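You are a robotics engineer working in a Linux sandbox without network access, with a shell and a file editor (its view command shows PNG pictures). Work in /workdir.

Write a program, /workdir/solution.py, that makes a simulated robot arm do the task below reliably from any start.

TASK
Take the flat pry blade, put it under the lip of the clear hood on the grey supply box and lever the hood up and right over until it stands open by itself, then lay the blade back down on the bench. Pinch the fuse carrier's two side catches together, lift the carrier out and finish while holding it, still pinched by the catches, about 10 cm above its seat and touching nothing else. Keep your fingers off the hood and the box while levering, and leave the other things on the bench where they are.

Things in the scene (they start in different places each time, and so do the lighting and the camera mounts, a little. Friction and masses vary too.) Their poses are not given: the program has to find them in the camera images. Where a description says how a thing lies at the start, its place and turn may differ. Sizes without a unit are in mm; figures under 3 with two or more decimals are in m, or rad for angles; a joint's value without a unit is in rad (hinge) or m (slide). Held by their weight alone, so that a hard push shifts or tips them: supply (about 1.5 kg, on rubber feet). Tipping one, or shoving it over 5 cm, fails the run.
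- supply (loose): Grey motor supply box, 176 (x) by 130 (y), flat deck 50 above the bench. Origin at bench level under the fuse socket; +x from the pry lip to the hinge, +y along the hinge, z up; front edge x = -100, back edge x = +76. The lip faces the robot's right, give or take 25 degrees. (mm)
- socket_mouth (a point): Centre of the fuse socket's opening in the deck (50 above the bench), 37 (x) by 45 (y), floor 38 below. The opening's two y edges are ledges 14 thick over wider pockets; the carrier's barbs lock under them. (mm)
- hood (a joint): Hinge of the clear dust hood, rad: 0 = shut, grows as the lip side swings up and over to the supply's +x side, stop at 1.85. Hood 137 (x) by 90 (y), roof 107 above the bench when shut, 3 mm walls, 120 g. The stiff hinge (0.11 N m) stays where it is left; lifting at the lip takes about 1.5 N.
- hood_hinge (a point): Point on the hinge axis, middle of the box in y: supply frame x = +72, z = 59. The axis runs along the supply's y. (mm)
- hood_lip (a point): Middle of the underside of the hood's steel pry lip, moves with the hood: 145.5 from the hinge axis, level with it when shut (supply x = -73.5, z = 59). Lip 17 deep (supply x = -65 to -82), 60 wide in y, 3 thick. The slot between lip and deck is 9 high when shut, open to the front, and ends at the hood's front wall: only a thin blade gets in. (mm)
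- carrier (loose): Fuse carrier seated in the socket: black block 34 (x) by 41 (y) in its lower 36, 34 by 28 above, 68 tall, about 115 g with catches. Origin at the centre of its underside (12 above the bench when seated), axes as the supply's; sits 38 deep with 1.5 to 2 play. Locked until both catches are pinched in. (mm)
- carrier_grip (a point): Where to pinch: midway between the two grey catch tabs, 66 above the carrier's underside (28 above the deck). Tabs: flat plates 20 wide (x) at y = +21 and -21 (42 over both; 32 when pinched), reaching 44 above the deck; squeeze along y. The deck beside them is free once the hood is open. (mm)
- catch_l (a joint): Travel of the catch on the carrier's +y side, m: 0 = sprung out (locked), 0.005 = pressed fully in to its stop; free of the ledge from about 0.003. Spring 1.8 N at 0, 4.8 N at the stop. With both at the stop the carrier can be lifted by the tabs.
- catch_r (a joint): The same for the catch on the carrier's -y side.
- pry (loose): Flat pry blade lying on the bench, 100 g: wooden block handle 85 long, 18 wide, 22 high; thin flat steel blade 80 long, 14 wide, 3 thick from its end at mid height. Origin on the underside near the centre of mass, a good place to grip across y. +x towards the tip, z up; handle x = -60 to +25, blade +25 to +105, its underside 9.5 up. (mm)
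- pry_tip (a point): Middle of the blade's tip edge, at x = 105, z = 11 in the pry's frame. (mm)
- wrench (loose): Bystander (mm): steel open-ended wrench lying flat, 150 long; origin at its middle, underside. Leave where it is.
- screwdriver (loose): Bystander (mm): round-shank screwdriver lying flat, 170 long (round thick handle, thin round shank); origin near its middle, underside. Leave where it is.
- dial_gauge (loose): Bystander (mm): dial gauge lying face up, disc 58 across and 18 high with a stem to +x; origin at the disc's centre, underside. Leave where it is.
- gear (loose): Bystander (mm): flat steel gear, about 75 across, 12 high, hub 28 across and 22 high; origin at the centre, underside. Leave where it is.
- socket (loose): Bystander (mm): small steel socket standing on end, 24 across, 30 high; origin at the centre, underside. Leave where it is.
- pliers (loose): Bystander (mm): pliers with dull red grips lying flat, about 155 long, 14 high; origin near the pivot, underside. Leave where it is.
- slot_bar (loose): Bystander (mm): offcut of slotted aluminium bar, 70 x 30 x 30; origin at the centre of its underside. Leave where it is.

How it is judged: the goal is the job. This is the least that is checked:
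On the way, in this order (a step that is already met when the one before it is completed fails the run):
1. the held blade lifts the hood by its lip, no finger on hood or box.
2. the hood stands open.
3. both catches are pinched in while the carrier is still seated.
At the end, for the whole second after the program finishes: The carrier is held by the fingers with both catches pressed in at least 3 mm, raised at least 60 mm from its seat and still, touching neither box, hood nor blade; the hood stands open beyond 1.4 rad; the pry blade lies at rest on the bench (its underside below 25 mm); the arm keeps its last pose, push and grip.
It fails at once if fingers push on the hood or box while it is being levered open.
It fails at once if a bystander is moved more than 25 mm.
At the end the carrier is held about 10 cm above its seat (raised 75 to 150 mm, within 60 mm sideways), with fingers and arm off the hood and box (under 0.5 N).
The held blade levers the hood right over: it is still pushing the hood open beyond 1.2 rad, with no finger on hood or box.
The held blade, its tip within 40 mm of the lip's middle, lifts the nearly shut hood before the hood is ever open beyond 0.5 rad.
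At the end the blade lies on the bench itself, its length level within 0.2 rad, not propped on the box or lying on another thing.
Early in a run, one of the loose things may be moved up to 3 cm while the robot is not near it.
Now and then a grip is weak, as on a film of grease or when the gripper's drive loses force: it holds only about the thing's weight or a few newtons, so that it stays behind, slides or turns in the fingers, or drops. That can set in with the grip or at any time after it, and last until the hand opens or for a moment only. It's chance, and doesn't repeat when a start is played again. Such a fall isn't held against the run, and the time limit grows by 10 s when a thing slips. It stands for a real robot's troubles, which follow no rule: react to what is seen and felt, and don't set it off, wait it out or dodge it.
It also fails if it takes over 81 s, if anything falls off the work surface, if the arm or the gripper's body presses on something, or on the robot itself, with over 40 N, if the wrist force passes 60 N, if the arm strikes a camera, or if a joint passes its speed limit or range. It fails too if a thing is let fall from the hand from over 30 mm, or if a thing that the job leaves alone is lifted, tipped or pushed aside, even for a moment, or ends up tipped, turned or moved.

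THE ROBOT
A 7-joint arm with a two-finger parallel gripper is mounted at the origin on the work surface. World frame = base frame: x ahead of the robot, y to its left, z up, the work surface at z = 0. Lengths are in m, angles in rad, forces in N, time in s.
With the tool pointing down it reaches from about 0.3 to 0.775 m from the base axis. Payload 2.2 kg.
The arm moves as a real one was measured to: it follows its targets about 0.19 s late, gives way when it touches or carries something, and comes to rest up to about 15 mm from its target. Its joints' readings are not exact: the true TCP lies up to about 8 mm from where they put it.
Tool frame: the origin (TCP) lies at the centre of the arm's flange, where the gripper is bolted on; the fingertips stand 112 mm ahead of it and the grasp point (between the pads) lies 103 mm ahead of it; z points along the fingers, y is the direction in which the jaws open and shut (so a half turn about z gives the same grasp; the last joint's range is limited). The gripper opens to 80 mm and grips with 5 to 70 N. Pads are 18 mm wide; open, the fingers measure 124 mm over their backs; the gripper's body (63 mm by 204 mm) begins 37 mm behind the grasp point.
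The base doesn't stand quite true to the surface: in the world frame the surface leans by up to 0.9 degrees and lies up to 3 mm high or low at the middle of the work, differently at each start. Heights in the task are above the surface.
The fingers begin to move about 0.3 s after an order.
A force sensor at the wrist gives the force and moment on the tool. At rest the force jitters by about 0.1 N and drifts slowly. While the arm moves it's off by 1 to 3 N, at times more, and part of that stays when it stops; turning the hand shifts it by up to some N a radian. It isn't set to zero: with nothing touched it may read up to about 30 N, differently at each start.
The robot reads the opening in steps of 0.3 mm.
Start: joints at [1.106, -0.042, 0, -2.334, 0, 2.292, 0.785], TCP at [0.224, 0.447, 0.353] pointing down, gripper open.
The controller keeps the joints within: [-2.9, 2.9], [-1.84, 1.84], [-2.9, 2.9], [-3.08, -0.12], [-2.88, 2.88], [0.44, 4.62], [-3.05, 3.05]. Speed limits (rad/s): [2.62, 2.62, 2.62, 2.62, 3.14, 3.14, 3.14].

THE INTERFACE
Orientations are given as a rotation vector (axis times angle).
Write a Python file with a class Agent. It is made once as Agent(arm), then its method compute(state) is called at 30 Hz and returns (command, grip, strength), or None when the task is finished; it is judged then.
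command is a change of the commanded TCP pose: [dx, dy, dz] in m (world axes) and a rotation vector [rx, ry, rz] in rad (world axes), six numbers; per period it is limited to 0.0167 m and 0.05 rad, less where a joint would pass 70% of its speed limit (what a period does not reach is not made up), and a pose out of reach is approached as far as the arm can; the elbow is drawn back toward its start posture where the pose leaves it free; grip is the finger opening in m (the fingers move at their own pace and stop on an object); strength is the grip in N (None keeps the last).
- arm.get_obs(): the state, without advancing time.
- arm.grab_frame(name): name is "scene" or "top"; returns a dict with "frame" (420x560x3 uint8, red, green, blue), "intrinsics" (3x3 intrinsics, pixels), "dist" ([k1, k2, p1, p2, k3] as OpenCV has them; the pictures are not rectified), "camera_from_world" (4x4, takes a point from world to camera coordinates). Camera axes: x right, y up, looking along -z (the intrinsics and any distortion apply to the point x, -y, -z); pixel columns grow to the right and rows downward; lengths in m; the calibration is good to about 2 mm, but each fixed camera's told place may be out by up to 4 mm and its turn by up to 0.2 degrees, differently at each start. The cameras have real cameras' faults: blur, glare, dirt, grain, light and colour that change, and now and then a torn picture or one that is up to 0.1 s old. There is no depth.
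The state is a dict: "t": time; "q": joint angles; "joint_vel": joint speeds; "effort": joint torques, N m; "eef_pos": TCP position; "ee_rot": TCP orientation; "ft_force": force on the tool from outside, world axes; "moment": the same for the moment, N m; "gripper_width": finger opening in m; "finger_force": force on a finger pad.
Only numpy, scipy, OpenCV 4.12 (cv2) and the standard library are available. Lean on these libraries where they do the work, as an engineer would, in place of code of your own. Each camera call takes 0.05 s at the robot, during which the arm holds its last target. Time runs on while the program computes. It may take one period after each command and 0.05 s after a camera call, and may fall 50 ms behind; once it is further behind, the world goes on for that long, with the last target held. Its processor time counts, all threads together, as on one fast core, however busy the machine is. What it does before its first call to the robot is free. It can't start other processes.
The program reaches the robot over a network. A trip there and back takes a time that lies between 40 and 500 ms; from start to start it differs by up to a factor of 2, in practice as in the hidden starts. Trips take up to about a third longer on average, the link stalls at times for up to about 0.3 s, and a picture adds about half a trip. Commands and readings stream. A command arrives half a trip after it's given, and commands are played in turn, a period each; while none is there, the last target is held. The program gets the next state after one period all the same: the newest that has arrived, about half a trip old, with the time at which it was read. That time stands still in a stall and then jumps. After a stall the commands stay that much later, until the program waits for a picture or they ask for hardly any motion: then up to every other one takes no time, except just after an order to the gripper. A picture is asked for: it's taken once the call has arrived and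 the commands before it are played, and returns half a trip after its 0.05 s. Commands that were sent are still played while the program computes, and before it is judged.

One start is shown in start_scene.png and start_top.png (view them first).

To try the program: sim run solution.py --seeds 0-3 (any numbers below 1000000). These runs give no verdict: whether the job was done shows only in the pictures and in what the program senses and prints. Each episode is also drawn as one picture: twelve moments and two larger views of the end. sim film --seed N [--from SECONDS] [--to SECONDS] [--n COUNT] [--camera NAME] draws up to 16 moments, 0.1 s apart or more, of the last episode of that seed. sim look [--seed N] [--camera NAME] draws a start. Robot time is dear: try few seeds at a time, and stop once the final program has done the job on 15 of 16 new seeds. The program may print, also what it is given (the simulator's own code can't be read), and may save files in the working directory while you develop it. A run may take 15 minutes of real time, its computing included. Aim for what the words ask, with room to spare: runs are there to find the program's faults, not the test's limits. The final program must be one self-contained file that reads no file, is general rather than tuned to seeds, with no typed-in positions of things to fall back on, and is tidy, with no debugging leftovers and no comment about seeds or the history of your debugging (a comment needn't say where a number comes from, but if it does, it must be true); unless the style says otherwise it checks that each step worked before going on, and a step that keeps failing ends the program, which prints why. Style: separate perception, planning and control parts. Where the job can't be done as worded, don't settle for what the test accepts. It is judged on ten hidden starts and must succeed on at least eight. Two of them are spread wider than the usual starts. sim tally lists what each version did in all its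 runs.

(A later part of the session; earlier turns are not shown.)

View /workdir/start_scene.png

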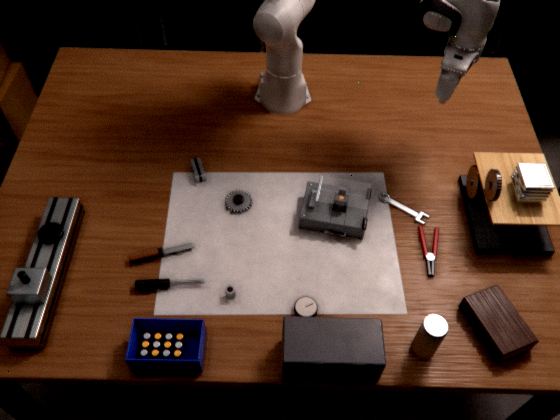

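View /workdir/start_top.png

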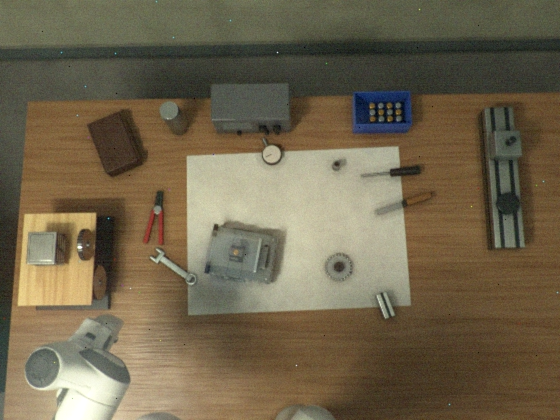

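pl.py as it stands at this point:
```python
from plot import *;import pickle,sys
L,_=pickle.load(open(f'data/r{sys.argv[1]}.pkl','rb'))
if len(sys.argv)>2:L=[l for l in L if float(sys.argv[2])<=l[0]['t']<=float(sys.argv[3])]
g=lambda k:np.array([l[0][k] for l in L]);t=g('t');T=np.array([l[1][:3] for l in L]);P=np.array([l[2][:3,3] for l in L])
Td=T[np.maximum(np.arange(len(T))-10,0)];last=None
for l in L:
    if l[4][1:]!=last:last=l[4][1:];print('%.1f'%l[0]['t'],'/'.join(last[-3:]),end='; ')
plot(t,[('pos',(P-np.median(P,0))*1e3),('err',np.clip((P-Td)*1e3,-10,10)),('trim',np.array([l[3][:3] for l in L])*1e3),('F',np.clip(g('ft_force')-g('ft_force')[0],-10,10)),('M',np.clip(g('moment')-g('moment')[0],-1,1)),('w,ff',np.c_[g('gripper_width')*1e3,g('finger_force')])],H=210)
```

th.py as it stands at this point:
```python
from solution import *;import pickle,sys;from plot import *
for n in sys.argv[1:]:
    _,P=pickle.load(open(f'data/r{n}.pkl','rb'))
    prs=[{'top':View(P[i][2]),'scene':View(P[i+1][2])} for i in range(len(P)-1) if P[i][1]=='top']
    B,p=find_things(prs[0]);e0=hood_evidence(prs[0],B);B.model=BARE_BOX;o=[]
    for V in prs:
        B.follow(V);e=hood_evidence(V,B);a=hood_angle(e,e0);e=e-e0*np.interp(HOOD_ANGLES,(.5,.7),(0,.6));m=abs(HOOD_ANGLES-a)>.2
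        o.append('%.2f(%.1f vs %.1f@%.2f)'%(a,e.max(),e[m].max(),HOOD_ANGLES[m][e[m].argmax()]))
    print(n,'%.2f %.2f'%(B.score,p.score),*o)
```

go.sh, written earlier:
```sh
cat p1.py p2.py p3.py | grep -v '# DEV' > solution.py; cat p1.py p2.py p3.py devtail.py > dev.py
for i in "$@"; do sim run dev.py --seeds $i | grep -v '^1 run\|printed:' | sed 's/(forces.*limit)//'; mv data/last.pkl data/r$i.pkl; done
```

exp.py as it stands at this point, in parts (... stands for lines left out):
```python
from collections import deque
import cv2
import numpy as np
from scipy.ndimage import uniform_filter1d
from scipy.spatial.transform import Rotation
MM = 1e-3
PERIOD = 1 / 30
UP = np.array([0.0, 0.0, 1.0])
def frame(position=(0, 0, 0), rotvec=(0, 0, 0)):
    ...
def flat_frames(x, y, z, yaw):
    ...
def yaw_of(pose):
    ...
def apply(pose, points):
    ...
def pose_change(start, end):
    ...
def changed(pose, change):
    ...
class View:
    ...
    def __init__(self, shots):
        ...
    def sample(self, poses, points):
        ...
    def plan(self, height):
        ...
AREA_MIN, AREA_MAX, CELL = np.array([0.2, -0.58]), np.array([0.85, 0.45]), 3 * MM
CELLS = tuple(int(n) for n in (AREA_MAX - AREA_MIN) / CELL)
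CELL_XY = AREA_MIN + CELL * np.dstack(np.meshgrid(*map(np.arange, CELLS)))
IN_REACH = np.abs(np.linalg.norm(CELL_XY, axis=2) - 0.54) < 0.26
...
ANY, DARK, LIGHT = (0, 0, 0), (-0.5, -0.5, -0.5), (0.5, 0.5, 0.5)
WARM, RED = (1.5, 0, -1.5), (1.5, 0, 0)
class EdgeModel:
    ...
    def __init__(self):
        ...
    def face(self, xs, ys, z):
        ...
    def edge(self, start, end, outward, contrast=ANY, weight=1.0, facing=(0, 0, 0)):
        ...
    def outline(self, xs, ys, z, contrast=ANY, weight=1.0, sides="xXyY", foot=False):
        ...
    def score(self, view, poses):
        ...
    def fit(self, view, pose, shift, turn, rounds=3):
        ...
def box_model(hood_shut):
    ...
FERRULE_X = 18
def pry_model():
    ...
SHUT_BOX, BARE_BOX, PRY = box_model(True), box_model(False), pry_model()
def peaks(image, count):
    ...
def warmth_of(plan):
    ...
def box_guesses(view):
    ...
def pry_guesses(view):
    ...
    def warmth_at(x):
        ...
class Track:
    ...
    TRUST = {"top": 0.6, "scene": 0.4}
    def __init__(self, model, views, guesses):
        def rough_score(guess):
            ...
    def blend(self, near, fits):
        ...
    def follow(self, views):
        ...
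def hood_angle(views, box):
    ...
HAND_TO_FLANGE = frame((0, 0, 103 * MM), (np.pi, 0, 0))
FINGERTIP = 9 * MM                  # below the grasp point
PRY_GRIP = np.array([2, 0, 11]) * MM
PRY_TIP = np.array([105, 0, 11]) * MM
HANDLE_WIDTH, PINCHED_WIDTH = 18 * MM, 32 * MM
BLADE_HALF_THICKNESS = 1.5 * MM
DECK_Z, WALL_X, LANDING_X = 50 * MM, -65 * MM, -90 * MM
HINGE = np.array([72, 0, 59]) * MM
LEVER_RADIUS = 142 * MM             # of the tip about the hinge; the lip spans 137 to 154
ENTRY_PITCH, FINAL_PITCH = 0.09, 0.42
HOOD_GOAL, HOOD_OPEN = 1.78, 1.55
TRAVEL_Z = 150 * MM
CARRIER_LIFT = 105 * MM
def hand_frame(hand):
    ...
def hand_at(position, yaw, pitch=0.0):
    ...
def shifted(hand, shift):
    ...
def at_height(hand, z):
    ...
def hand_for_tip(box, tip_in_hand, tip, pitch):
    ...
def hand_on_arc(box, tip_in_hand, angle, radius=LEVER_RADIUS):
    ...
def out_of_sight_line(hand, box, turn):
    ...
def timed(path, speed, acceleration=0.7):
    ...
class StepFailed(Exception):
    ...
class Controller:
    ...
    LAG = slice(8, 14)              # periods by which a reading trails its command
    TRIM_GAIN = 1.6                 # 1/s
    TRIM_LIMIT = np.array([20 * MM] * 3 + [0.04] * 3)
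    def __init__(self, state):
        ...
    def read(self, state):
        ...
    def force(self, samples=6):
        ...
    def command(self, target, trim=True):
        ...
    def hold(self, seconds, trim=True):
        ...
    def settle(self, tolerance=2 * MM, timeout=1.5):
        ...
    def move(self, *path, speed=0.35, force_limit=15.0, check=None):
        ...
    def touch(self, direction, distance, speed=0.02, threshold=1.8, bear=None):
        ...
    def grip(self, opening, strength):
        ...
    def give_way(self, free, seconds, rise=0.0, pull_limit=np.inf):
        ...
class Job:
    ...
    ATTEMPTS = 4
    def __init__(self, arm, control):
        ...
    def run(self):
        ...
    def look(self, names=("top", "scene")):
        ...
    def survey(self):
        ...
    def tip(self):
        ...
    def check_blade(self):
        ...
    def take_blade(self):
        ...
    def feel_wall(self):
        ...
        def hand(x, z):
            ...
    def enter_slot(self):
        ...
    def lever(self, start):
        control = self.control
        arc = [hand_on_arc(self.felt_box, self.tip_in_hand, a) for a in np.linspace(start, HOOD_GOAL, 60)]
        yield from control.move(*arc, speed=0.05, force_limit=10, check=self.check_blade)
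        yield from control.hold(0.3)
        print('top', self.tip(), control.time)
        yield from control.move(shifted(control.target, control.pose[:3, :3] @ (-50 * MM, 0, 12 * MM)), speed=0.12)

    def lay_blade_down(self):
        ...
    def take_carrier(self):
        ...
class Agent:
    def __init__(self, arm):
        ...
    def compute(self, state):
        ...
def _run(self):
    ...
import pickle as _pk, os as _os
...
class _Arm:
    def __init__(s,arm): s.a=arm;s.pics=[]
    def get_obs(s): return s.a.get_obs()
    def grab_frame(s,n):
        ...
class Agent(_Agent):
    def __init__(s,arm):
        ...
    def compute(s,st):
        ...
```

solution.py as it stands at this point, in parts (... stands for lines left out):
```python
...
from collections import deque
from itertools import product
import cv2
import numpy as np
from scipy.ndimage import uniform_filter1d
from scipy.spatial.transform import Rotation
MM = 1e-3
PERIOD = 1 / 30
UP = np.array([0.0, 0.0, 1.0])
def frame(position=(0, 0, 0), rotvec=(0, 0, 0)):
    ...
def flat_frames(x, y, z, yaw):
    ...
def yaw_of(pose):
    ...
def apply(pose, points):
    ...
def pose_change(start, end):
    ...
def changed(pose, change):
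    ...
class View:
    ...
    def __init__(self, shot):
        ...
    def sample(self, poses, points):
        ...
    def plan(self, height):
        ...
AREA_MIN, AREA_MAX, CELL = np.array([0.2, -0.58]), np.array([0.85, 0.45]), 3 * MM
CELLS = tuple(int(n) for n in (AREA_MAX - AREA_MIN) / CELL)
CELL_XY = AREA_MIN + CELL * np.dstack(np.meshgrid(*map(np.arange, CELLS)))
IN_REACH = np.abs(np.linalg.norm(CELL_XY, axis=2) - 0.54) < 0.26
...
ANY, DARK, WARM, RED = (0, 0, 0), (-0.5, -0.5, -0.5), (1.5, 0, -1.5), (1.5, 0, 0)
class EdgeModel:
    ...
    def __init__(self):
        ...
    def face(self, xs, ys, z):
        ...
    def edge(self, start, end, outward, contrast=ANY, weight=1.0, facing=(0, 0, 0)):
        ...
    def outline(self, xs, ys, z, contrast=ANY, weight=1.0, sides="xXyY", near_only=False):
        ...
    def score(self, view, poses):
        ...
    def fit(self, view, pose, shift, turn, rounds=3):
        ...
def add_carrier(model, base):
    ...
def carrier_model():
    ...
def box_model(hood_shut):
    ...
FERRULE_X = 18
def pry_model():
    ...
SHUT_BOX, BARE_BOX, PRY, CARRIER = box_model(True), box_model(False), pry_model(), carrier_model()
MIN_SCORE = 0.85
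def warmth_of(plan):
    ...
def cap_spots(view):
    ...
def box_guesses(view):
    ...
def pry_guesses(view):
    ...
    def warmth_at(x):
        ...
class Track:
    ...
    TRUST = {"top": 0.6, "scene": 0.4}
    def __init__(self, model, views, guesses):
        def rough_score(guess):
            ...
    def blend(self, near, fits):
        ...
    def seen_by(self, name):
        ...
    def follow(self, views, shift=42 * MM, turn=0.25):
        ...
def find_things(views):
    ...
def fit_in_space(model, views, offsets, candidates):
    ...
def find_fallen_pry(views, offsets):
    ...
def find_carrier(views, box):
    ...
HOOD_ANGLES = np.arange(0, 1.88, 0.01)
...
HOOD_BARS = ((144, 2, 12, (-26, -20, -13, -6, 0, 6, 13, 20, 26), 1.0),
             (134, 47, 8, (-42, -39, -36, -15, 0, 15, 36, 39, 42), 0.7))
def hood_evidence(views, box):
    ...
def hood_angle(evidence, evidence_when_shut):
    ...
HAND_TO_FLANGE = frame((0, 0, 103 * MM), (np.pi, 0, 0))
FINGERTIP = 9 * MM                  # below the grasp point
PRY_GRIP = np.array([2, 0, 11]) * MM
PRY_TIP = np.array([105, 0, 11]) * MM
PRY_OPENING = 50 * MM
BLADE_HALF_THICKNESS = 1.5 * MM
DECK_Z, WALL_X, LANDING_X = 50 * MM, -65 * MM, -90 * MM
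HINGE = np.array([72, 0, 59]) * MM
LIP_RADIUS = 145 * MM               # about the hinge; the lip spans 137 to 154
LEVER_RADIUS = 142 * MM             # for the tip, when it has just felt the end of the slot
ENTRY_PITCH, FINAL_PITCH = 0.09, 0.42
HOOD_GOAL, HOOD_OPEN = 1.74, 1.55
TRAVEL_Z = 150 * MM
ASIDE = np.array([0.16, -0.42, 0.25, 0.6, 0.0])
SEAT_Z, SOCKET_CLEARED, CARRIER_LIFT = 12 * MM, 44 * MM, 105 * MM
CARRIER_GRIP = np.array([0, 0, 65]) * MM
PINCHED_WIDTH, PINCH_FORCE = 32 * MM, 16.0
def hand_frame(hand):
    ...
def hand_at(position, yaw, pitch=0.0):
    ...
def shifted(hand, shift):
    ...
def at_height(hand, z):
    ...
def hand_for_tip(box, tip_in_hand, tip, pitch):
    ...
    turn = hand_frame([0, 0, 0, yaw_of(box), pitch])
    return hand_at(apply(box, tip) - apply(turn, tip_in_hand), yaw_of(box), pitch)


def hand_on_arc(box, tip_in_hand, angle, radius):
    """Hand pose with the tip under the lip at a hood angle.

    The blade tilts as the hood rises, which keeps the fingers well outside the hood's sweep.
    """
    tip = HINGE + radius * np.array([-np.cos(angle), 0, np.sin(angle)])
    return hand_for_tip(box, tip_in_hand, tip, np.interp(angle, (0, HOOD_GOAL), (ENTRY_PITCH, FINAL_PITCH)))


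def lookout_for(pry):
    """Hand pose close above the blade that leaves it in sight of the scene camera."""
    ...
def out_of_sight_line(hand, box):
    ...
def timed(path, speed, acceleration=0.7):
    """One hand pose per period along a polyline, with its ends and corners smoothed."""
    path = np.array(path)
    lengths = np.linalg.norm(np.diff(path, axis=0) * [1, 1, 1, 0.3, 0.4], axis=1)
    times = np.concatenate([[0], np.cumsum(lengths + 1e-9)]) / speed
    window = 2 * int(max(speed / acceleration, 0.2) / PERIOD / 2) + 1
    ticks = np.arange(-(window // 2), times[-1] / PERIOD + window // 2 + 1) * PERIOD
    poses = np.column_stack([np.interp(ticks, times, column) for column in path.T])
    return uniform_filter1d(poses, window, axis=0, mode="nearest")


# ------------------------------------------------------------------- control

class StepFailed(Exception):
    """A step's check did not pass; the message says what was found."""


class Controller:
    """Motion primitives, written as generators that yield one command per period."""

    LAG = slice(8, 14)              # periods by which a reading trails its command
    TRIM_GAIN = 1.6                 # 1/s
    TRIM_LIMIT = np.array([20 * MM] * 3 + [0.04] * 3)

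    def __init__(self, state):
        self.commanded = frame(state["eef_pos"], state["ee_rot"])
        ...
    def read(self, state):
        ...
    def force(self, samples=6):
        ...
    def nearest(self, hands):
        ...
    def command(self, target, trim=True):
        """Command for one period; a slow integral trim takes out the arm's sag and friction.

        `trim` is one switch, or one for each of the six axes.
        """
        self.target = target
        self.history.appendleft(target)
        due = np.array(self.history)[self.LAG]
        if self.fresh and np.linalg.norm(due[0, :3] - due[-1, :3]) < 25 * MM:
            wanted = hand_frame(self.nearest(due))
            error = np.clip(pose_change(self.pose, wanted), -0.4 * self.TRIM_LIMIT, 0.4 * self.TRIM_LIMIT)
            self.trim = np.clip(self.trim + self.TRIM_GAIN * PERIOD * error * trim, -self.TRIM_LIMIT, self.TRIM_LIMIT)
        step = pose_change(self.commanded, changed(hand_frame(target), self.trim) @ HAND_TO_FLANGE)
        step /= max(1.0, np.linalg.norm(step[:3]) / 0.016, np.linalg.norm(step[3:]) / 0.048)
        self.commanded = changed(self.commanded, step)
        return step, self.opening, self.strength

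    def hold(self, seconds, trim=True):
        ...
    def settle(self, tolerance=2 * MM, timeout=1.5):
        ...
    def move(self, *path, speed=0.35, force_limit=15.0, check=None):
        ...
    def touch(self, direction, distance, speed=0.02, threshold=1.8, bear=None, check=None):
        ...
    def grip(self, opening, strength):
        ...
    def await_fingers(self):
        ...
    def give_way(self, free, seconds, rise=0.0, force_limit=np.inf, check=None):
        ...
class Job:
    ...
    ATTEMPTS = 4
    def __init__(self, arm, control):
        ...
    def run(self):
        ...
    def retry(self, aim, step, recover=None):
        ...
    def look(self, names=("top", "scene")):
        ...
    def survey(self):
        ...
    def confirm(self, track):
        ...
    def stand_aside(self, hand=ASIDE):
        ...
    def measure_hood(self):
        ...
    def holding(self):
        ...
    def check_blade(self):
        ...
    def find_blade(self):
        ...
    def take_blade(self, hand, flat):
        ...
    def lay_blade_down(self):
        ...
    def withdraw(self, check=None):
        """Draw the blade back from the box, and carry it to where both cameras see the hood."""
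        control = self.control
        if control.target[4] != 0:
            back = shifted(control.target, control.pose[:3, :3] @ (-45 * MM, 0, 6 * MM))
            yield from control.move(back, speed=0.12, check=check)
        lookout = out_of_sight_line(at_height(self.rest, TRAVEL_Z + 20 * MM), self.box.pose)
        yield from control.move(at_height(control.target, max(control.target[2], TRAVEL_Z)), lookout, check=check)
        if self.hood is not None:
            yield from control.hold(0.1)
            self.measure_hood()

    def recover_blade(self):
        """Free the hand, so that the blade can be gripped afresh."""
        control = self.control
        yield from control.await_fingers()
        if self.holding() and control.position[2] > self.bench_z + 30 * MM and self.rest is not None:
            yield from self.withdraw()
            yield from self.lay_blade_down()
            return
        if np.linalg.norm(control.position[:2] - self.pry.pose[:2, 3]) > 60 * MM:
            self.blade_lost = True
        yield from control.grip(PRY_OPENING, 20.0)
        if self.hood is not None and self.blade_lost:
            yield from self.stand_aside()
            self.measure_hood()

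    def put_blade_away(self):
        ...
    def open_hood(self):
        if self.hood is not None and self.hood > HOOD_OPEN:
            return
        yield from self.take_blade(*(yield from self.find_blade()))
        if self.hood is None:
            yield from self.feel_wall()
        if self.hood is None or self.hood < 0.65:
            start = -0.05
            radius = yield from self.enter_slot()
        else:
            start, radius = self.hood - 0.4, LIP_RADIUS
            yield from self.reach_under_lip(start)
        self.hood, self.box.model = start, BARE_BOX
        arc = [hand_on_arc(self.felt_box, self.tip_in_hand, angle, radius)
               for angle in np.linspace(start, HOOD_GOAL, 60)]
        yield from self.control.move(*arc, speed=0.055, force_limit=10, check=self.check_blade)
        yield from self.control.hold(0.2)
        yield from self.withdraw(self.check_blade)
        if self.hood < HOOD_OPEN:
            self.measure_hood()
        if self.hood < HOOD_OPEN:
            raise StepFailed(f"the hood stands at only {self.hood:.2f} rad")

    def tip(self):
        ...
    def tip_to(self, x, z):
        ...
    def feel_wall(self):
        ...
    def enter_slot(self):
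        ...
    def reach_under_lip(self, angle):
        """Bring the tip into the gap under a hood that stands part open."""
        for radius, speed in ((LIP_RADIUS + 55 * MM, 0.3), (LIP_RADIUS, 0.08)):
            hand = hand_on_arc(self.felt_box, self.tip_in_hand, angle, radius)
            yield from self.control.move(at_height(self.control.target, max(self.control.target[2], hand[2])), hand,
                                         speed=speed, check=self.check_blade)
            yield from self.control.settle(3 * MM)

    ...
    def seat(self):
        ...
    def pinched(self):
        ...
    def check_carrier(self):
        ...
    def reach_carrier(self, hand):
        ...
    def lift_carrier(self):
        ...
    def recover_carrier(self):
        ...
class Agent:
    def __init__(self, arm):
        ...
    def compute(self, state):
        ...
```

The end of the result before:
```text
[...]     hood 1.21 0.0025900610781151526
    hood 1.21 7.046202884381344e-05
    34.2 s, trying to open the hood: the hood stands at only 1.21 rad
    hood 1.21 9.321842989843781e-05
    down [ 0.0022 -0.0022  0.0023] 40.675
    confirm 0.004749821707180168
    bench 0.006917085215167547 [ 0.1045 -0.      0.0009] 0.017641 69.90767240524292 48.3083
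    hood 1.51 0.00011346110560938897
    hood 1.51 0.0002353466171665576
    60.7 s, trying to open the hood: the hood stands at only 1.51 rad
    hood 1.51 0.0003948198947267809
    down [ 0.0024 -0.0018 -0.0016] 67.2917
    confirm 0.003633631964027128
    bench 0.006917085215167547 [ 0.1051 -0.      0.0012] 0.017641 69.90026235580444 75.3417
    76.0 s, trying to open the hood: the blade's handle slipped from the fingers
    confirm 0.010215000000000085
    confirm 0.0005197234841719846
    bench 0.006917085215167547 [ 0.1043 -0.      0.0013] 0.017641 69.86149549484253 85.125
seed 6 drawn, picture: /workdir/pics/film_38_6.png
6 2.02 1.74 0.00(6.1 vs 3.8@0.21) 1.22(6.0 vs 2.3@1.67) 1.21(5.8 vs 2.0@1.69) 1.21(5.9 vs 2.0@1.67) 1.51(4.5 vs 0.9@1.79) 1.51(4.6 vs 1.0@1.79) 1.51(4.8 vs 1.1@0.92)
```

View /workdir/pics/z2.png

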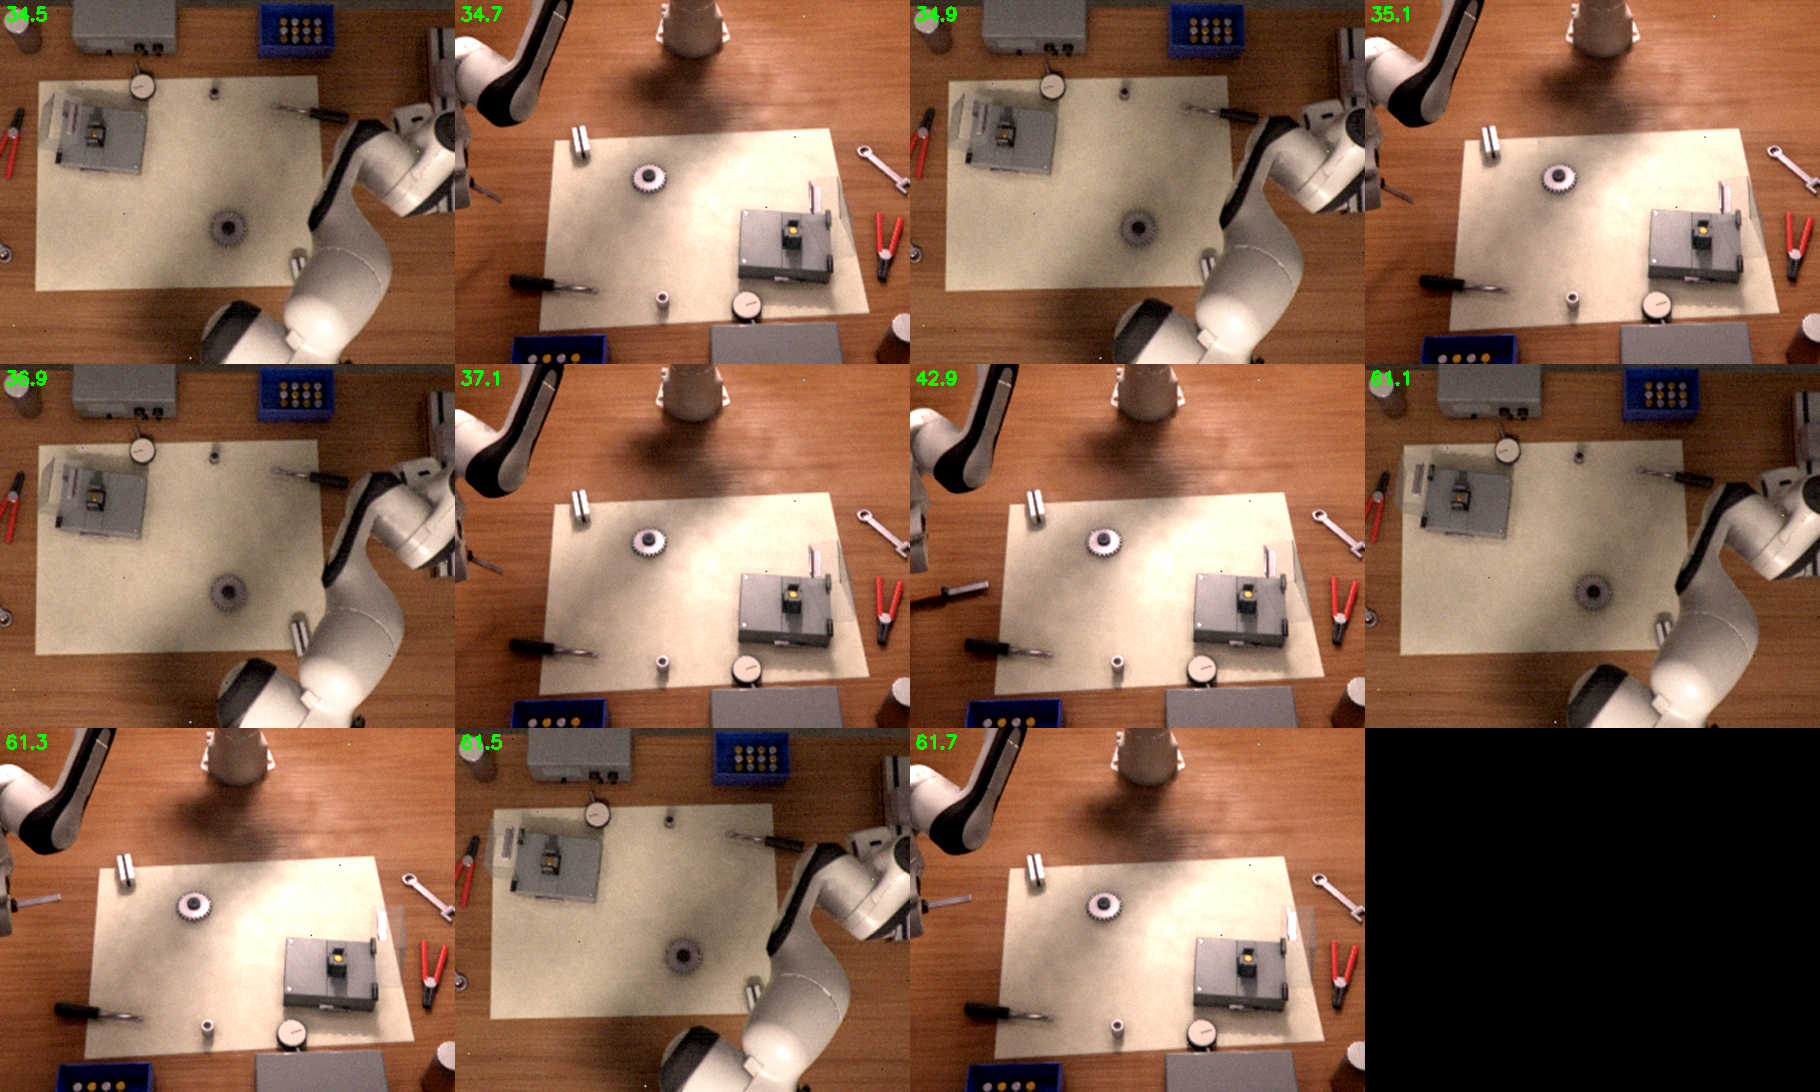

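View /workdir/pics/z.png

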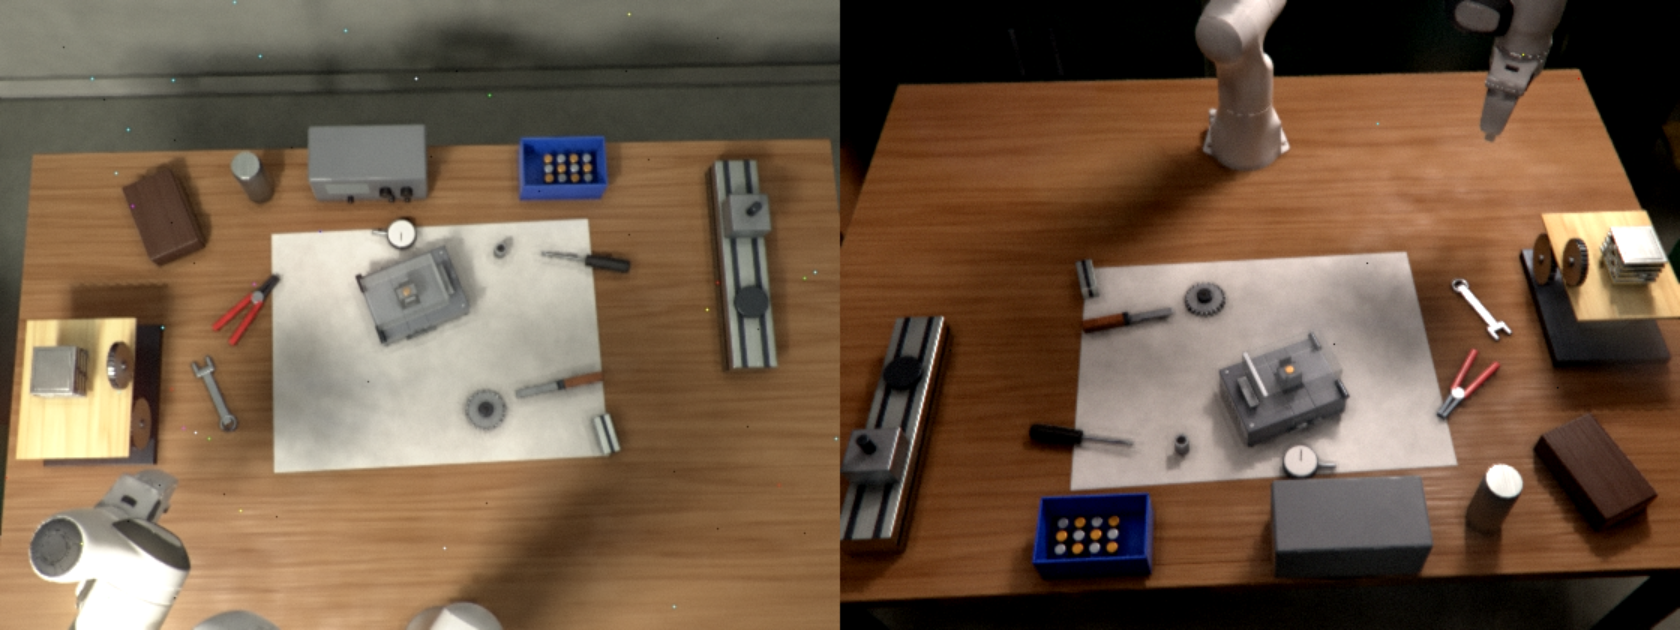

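```bash
cd /workdir; cat > arc.py <<'E'
from solution import *;import pickle,sys,itertools
for n in sys.argv[1:]:
    L,_=pickle.load(open(f'data/r{n}.pkl','rb'))
    for k,g in itertools.groupby(L,lambda l:len(l[4])>1 and l[4][-2] in('open_hood','lever')):
        g=list(g)
        if not k or len(g)<40:continue
        y=g[-1][1][3];B=np.array([[np.cos(y),np.sin(y),0],[0,0,1]]);t=(.104,0,.001)
        T=np.array([B@apply(hand_frame(l[1]),t) for l in g]);P=np.array([B@apply(l[2],t) for l in g])
        U=T[15:];c=np.linalg.lstsq(np.c_[2*U,np.ones(len(U))],(U**2).sum(1),rcond=None)[0][:2]
        d=P-c;a=np.arctan2(d[:,1],-d[:,0]);r=np.hypot(*d.T)*1e3
        print(n.ljust(4),' '.join('%4.0f'%r[abs(a-x).argmin()] for x in np.arange(0,1.8,.12)),'end %.2f'%a[-1])
E
python3 arc.py 0 1 3 5 11 13 14 18 6; python3 pl.py 6 48 60
```

View /workdir/pics/z.png

```text
0     139  139  140  143  145  145  145  145  145  147  148  147  144  142  142  143 end 1.76
1     136  132  130  129  128  127  126  126  125  125  125  126  126  127  128  129 end 1.69
3     141  142  142  142  142  141  141  141  141  142  142  142  141  140  141  141 end 1.71
5     138  139  140  141  142  143  143  143  143  144  147  146  143  141  141  142 end 1.76
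11    140  140  140  141  142  143  143  142  141  141  143  147  145  143  142  142 end 1.74
13    138  141  141  141  143  145  147  147  146  144  144  145  148  148  145  144 end 1.75
14    141  141  142  144  144  144  144  143  143  143  143  143  143  144  144  144 end 1.76
18    141  139  139  140  141  141  141  141  141  142  145  146  142  141  140  141 end 1.73
6     140  140  140  141  142  143  143  142  142  144  147  148  145  142  141  142 end 1.71
6     143  143  143  143  143  143  143  142  139  141  145  151  155  151  146  145 end 1.71
48.2 take_blade/grip/await_fingers; 48.3 open_hood/take_blade/move; 49.1 open_hood/reach_under_lip/move; 51.6 reach_under_lip/settle/hold; 51.9 open_hood/reach_under_lip/settle; 52.6 open_hood/reach_under_lip/move; 53.6 reach_under_lip/settle/hold; 53.9 open_hood/reach_under_lip/settle; 54.3 retry/open_hood/move; 57.5 retry/open_hood/hold; 57.7 open_hood/withdraw/move;
```

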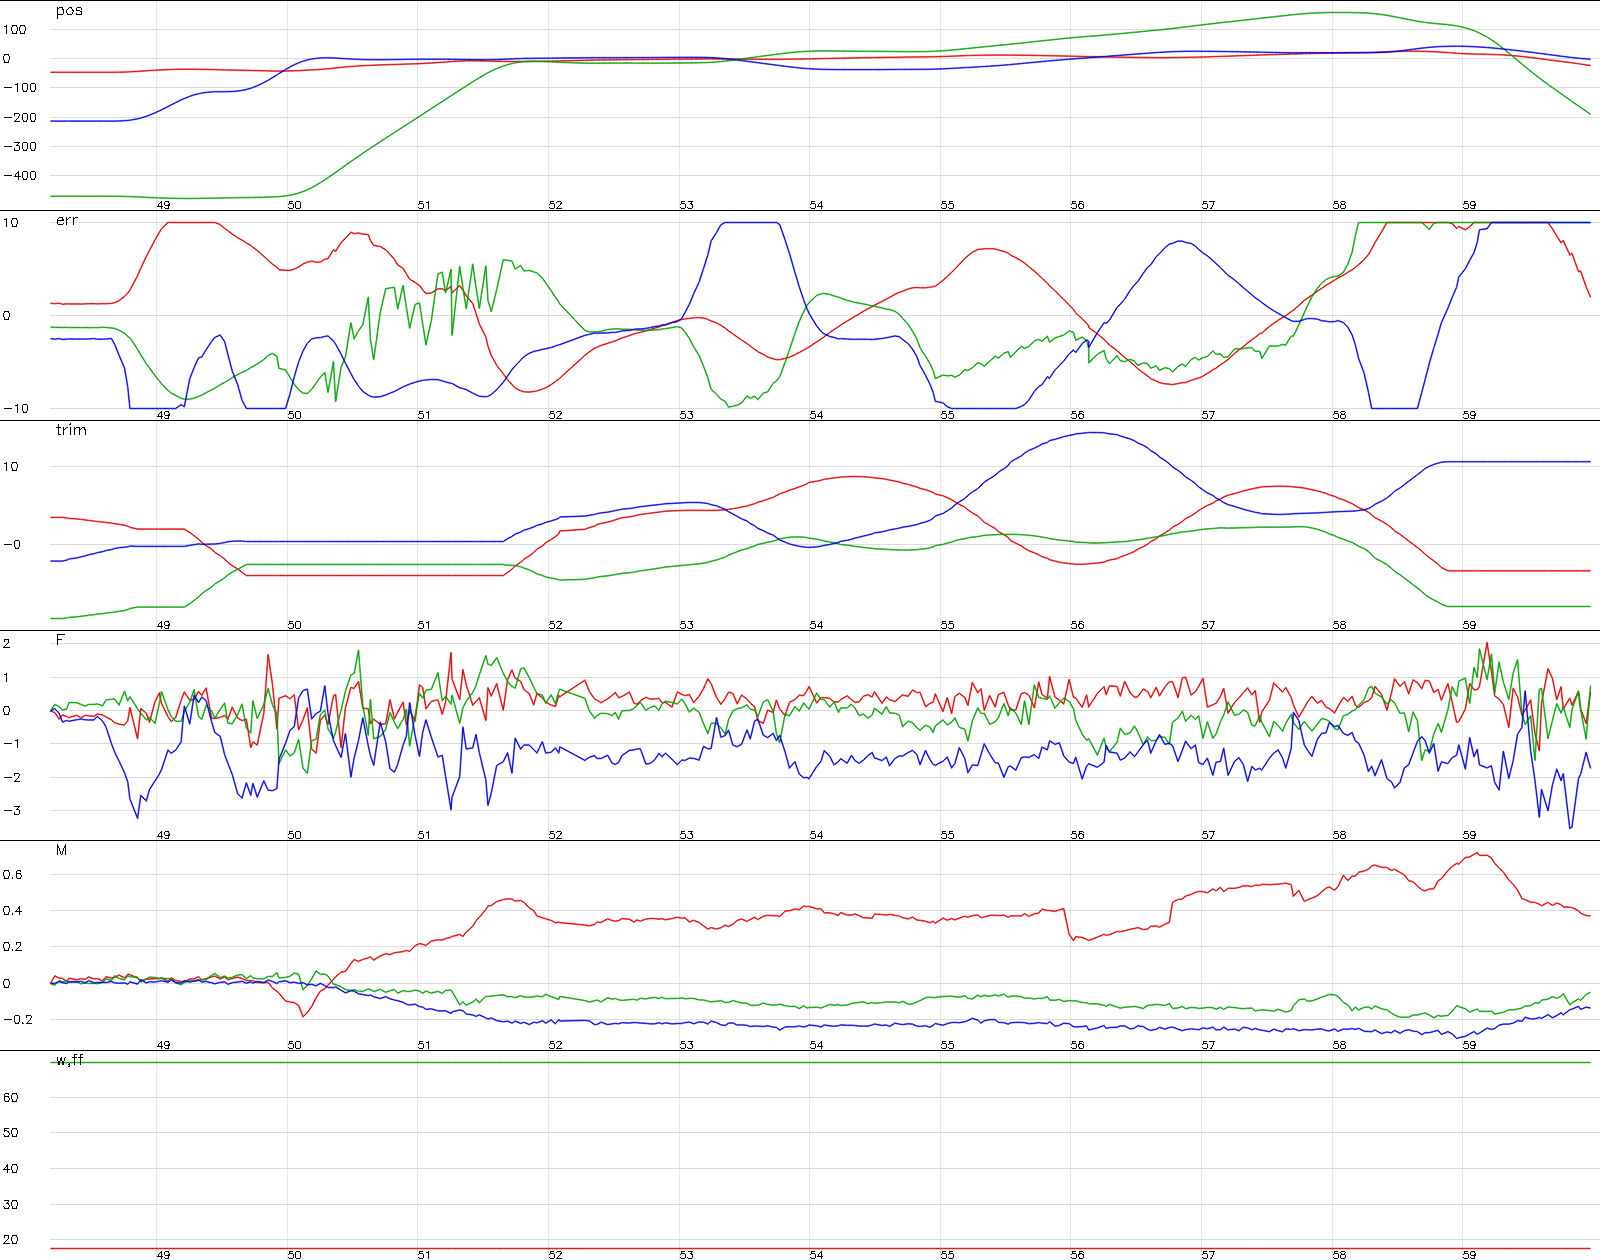

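```bash
cd /workdir; python3 - <<'E'
def rep(a,b):
    global s
    assert a in s,a
    s=s.replace(a,b)
s=open('p3.py').read()
rep("LAG = slice(8, 14) ","LAG = slice(8, 18) ")
rep("due[-1, :3]) < 25 * MM","due[-1, :3]) < 40 * MM")
rep('''    The blade tilts as the hood rises, which keeps the fingers well outside the hood's sweep.
    """
''','''    The blade tilts as the hood rises, which keeps the fingers well outside the hood's sweep. The
    arc tightens towards the top, where the arm tends to run wide.
    """
    radius = np.interp(angle, (0.9, 1.3), (radius, LEVER_RADIUS - 1 * MM))
''')
rep("speed=0.055, force_limit=10","speed=0.05, force_limit=10")
rep('''        if self.hood is None or self.hood < 0.65:
            start = -0.05
            radius = yield from self.enter_slot()
        else:
            start, radius = self.hood - 0.4, LIP_RADIUS''','''        if self.hood is None or self.hood < 0.65:
            start = -0.05
            radius = yield from self.enter_slot()
        else:
            start, radius = 0.3, LIP_RADIUS''')
rep('''        for radius, speed in ((LIP_RADIUS + 55 * MM, 0.3), (LIP_RADIUS, 0.08)):
            hand = hand_on_arc(self.felt_box, self.tip_in_hand, angle, radius)
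            yield from self.control.move(at_height(self.control.target, max(self.control.target[2], hand[2])), hand,
                                         speed=speed, check=self.check_blade)
            yield from self.control.settle(3 * MM)''','''        for radius, speed in ((LIP_RADIUS + 55 * MM, 0.3), (LIP_RADIUS, 0.1)):
            hand = hand_on_arc(self.felt_box, self.tip_in_hand, angle, radius)
            yield from self.control.move(hand, speed=speed, check=self.check_blade)
        yield from self.control.hold(0.3)''')
rep('''        if control.target[4] != 0:
            back = shifted(control.target, control.pose[:3, :3] @ (-45 * MM, 0, 6 * MM))
            yield from control.move(back, speed=0.12, check=check)
''','''        back = shifted(control.target, control.pose[:3, :3] @ (-45 * MM, 0, 6 * MM))
        yield from control.move(back, speed=0.12, check=check)
''')
rep('''            yield from self.withdraw()
            yield from self.lay''','''            if abs(control.target[4]) > 0.01:       # the hand is only tilted at the box
                yield from self.withdraw()
            yield from self.lay''')
open('p3.py','w').write(s)
E
sh go.sh 6; python3 arc.py 6
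echo "[dict(when=\"'lift_carrier' in names and z>.14 and names[-1]=='move'\",open=.045,dur=.4)]" > faults.txt; sh go.sh 19
echo "[]" > faults.txt; sh go.sh 9 20 100 101 102 103;  python3 arc.py 19 9 20 100 101 102 103; python3 th.py 6 19 9 20 100 101 102 103
```

```text
seed 6: ran (75.84 s, 0.53 s of it while the program computed)
  peaks : {'wrist_N': 7.6, 'joint_speed': 0.5}
    confirm 0.025229001169289306
    confirm 0.0003675000000000206
    bench 0.006412504356131783 [ 0.1047 -0.      0.0008] 0.017641 69.86558675765991 9.925
    confirm 0.0003674999999999651
    wall [-0.06   -0.0017  0.081 ] 17.0167
    deck [-0.0898 -0.0018  0.0507] 20.15
    slot [-0.0652  0.0004  0.0529] 22.4167
    INJECT {'when': "names[-2:]==['open_hood','move'] and z>.13", 'str': 5, 't0': 24.5833}
    hood 1.21 0.0022050956103157326
    hood 1.21 0.0002680159718638079
    32.2 s, trying to open the hood: the hood stands at only 1.21 rad
    down [ 0.0017 -0.0018  0.001 ] 37.0417
    confirm 0.0045099951496647755
    bench 0.006412504356131783 [ 0.1049 -0.      0.0011] 0.017641 69.88303542137146 44.425
    hood 1.79 0.00024214574772725837
    down [ 0.0021 -0.0017 -0.0008] 61.0
    confirm 0.0038913437589089446
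    pinch 0.0299 15.45204732567072 [0.0042 0.0006 0.0021] 70.5333
    end 0.029302 15.68136205844894 [0.0019 0.0001 0.1018]
    Done after 74.4 s: hood at 1.79 rad, blade down, carrier held.
seed 6 drawn, picture: /workdir/pics/film_39_6.png
6     138  139  139  140  140  140  140  140  140  142  143  145  142  139  139  139 end 1.69
6     146  146  146  145  139  138  140  144  145  145  147  145  143  142  142  142 end 1.70
seed 19: ran (76.3 s, 0.46 s of it while the program computed)
  peaks : {'wrist_N': 13.29, 'joint_speed': 0.67}
    confirm 0.021633307652783876
    confirm 0.0003674999999999651
    bench 0.0010098400398729987 [0.1046 0.     0.0025] 0.017641 69.84196901321411 9.75
    confirm 0.0003675000000000761
    wall [-0.0554 -0.0011  0.0812] 17.0
    deck [-0.0911 -0.0006  0.0521] 20.9
    slot [-0.0644  0.0005  0.0532] 23.3917
    hood 1.78 0.00026814602037939254
    down [ 0.0009 -0.0012 -0.0022] 37.0583
    confirm 0.0018620855243516757
    pinch 0.0299 15.530753268976696 [0.004  0.0005 0.0006] 46.2167
    INJECT {'when': "'lift_carrier' in names and z>.14 and names[-1]=='move'", 'open': 0.045, 'dur': 0.4, 't0': 48.8083}
    50.1 s, trying to lift the carrier: the catches are not pinched (fingers 5 mm apart)
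    carrier [0.4894 0.1079 0.0283 1.3771 0.    ] [0.4665 0.1768 0.0787 1.2271 0.    ]
    pinch 0.000598 0.11071214525394169 [ 0.0246 -0.0674  0.0183] 58.6333
    58.6 s, trying to lift the carrier: the catches are not pinched (fingers 1 mm apart)
    carrier [0.4811 0.107  0.006  1.7471 0.    ] [0.4665 0.1768 0.0787 1.2271 0.    ]
    pinch 0.039468 13.743531509965905 [ 0.0157 -0.07   -0.0048] 67.0917
    67.1 s, trying to lift the carrier: the catches are not pinched (fingers 39 mm apart)
    carrier [0.4713 0.1074 0.0239 0.9771 0.0625] [0.4665 0.1768 0.0787 1.2271 0.    ]
    pinch 0.010465 11.405141929212732 [ 0.0078 -0.0655  0.012 ] 74.9417
    74.9 s, trying to lift the carrier: the catches are not pinched (fingers 10 mm apart)
    Stopped: could not lift the carrier in 4 attempts
seed 19 drawn, picture: /workdir/pics/film_40_19.png
seed 9: ran (49.61 s, 0.55 s of it while the program computed)
  peaks : {'wrist_N': 11.33, 'joint_speed': 0.39}
    confirm 0.020014183876691016
    confirm 0.0
    bench 0.00619040374617514 [ 0.103  -0.      0.0009] 0.017641 68.54757247958332 9.2667
    confirm 0.0003675000000000067
    wall [-0.0618  0.0006  0.0829] 15.5583
    deck [-0.0893 -0.0012  0.047 ] 19.2917
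    slot [-0.0653 -0.0004  0.0524] 21.65
    hood 1.73 0.002030173204853392
    down [ 0.002  -0.0014 -0.0004] 35.275
    confirm 0.004066639429553596
    pinch 0.029302 15.99590688943863 [0.0019 0.0006 0.0006] 44.3417
    end 0.029302 15.980531573295593 [-0.0009 -0.0001  0.1022]
    Done after 48.2 s: hood at 1.73 rad, blade down, carrier held.
seed 9 drawn, picture: /workdir/pics/film_41_9.png
seed 20: stopped at 91.01 s: out of time (91.01 s, 2.48 s of it while the program computed)
  peaks : {'wrist_N': 7.28, 'joint_speed': 0.42}
    confirm None
    confirm None
    confirm None
    fallen [ 0.5096 -0.4259  0.0092  1.0372  0.    ]
    bench 0.0 [0.1028 0.     0.    ] 0.017641 69.40553676551644 12.9
    confirm 0.0005197234841720827
    wall [-0.0601 -0.0006  0.0799] 18.9583
    deck [-0.0906 -0.0019  0.0543] 22.3333
    slot [-0.0637 -0.0029  0.052 ] 24.8333
    hood 1.74 0.000951045852751644
    down [ 0.0027 -0.0005  0.0073] 38.15
    confirm None
    confirm None
    confirm None
    fallen [ 0.5103 -0.4065  0.01    1.0472  0.0125]
    bench 0.0 [ 0.103 -0.     0.   ] 0.017641 69.4798493385315 49.0083
    49.8 s, trying to lay the blade down: the blade lay propped up and was picked up again
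    hood 1.75 0.0005598047004184269
    down [ 0.0029 -0.002   0.0068] 55.1667
    confirm None
    confirm None
    confirm None
    fallen [ 0.5111 -0.4065  0.0093  1.0472  0.0125]
    bench 0.0 [ 0.1031 -0.      0.    ] 0.017641 69.51187133789062 65.9583
    66.8 s, trying to lay the blade down: the blade lay propped up and was picked up again
    hood 1.75 9.586217777251848e-05
    down [ 0.0023 -0.0018  0.0098] 72.0417
    confirm None
    confirm None
    confirm None
    fallen [ 0.5103 -0.4057  0.0108  1.0272  0.0125]
    bench 0.0 [0.1026 0.     0.    ] 0.017641 69.32043718057685 83.3
    84.1 s, trying to lay the blade down: the blade lay propped up and was picked up again
    hood 1.75 0.00022533467462613872
    down [ 0.0025 -0.0015  0.0078] 89.45
seed 20 drawn, picture: /workdir/pics/film_42_20.png
seed 100: ran (50.26 s, 0.45 s of it while the program computed)
  peaks : {'wrist_N': 9.36, 'joint_speed': 0.41}
    confirm 0.003022425557395919
    bench 0.0038326029831808675 [ 0.1034 -0.      0.0003] 0.018538 64.80362758056799 9.5333
    confirm 0.0011124550552719043
    wall [-0.0589 -0.001   0.0812] 15.975
    deck [-0.0911 -0.0009  0.0483] 20.0083
    slot [-0.0654  0.0002  0.0534] 22.1917
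    hood 1.76 0.002605694646040379
    down [ 0.004  -0.0012 -0.0023] 35.8083
    confirm 0.0029898766696971764
    pinch 0.029601 15.744634866714478 [ 0.0039 -0.0004 -0.0003] 44.8833
    end 0.029601 15.752938091754913 [ 0.001  -0.0009  0.1043]
    Done after 48.8 s: hood at 1.76 rad, blade down, carrier held.
seed 100 drawn, picture: /workdir/pics/film_43_100.png
seed 101: ran (48.7 s, 0.89 s of it while the program computed)
  peaks : {'wrist_N': 9.57, 'joint_speed': 0.44}
    confirm 0.024445399490497288
    confirm 0.0
    bench 0.005571808071650204 [ 0.1053 -0.      0.0015] 0.017641 69.85139966011047 9.425
    confirm 0.0011124550552718813
    wall [-0.06   -0.0014  0.0814] 15.3917
    deck [-0.0911 -0.0016  0.0501] 18.7167
    slot [-0.0653 -0.004   0.0513] 20.8917
    hood 1.72 0.0017801246791226968
    down [ 0.0015  0.0002 -0.001 ] 34.2
    confirm 0.019859406618778906
    confirm 0.015698066162747586
    confirm 1.1102230246251565e-16
    pinch 0.029302 15.571046280674636 [0.003  0.     0.0006] 43.4083
    end 0.029302 15.695082799579723 [0.0002 0.0003 0.1007]
    Done after 47.3 s: hood at 1.72 rad, blade down, carrier held.
seed 101 drawn, picture: /workdir/pics/film_44_101.png
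seed 102: ran (48.09 s, 0.54 s of it while the program computed)
  peaks : {'wrist_N': 16.56, 'joint_speed': 0.42}
    confirm 0.020594680441803404
    confirm 0.0012523203463970518
    bench -9.075922121729724e-05 [ 0.1038 -0.      0.0009] 0.017641 68.989107204834 9.5333
    confirm 0.0007349999999999995
    wall [-0.0562 -0.001   0.0814] 15.65
    deck [-0.0907 -0.0026  0.051 ] 18.625
    slot [-0.065  -0.0006  0.0526] 20.975
    hood 1.74 0.0009759815367269248
    down [ 0.002  -0.0002 -0.0001] 34.1333
    confirm 0.0063957016815983595
    confirm 0.0005197234841721808
    pinch 0.029601 15.84648996591568 [0.003  0.     0.0005] 42.8
    end 0.029302 15.855357348918915 [-0.     -0.001   0.1044]
    Done after 46.7 s: hood at 1.74 rad, blade down, carrier held.
seed 102 drawn, picture: /workdir/pics/film_45_102.png
seed 103: ran (26.06 s, 0.8 s of it while the program computed)
  peaks : {'wrist_N': 9.99, 'joint_speed': 0.6}
    confirm 0.005993063177541153
    confirm 0.0003675000000000206
    8.0 s, trying to open the hood: the fingers did not come down on the bench beside the handle
    confirm 0.003507258544789653
    13.8 s, trying to open the hood: the fingers did not come down on the bench beside the handle
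    confirm 0.0014520782520237136
    19.1 s, trying to open the hood: the fingers did not come down on the bench beside the handle
    confirm 0.002208122788705341
    24.6 s, trying to open the hood: the fingers did not come down on the bench beside the handle
    Stopped: could not open the hood in 4 attempts
seed 103 drawn, picture: /workdir/pics/film_46_103.png
19    136  138  143  143  141  139  139  139  140  142  145  142  139  139  139  139 end 1.69
9     141  142  140  139  139  139  139  140  140  140  140  140  140  140  140  140 end 1.69
20    139  139  140  140  141  141  141  140  139  139  139  139  140  143  145  145 end 1.66
100   138  139  140  142  142  140  139  139  139  140  144  145  141  140  140  140 end 1.68
101   140  141  140  140  140  139  140  140  140  140  140  140  140  143  144  144 end 1.68
102   140  141  141  141  142  141  140  139  139  140  140  142  145  142  140  140 end 1.67
6 2.02 1.74 0.00(6.1 vs 3.8@0.21) 1.21(6.1 vs 1.9@1.46) 1.21(6.1 vs 1.7@1.47) 1.79(4.2 vs 0.8@1.58)
19 2.16 1.29 0.03(5.2 vs 4.7@0.24) 1.78(5.4 vs 0.5@0.50) 1.78(5.3 vs 0.6@1.30) 1.78(5.7 vs 0.7@1.30) 1.78(5.4 vs 0.8@1.29)
9 2.02 1.42 0.35(3.7 vs 3.5@0.05) 1.73(7.8 vs 1.0@0.87)
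20 2.06 1.27 0.00(3.9 vs 2.7@0.42) 0.39(3.4 vs 2.8@0.00) 1.74(7.1 vs 0.9@1.41) 1.75(7.1 vs 0.6@0.00) 1.75(6.9 vs 0.9@1.41) 1.75(7.2 vs 0.5@1.44) 1.75(7.2 vs 1.0@1.41) 1.75(7.2 vs 0.6@1.32)
100 1.90 1.40 0.06(5.3 vs 4.4@0.27) 1.75(7.0 vs 1.5@0.83)
101 1.92 1.38 0.07(4.6 vs 3.1@0.37) 1.72(6.4 vs 0.5@1.39)
102 2.13 1.35 0.02(6.1 vs 3.4@0.40) 1.74(7.8 vs 1.2@1.42)
103 1.70 1.38 0.21(4.6 vs 3.8@0.00)
```

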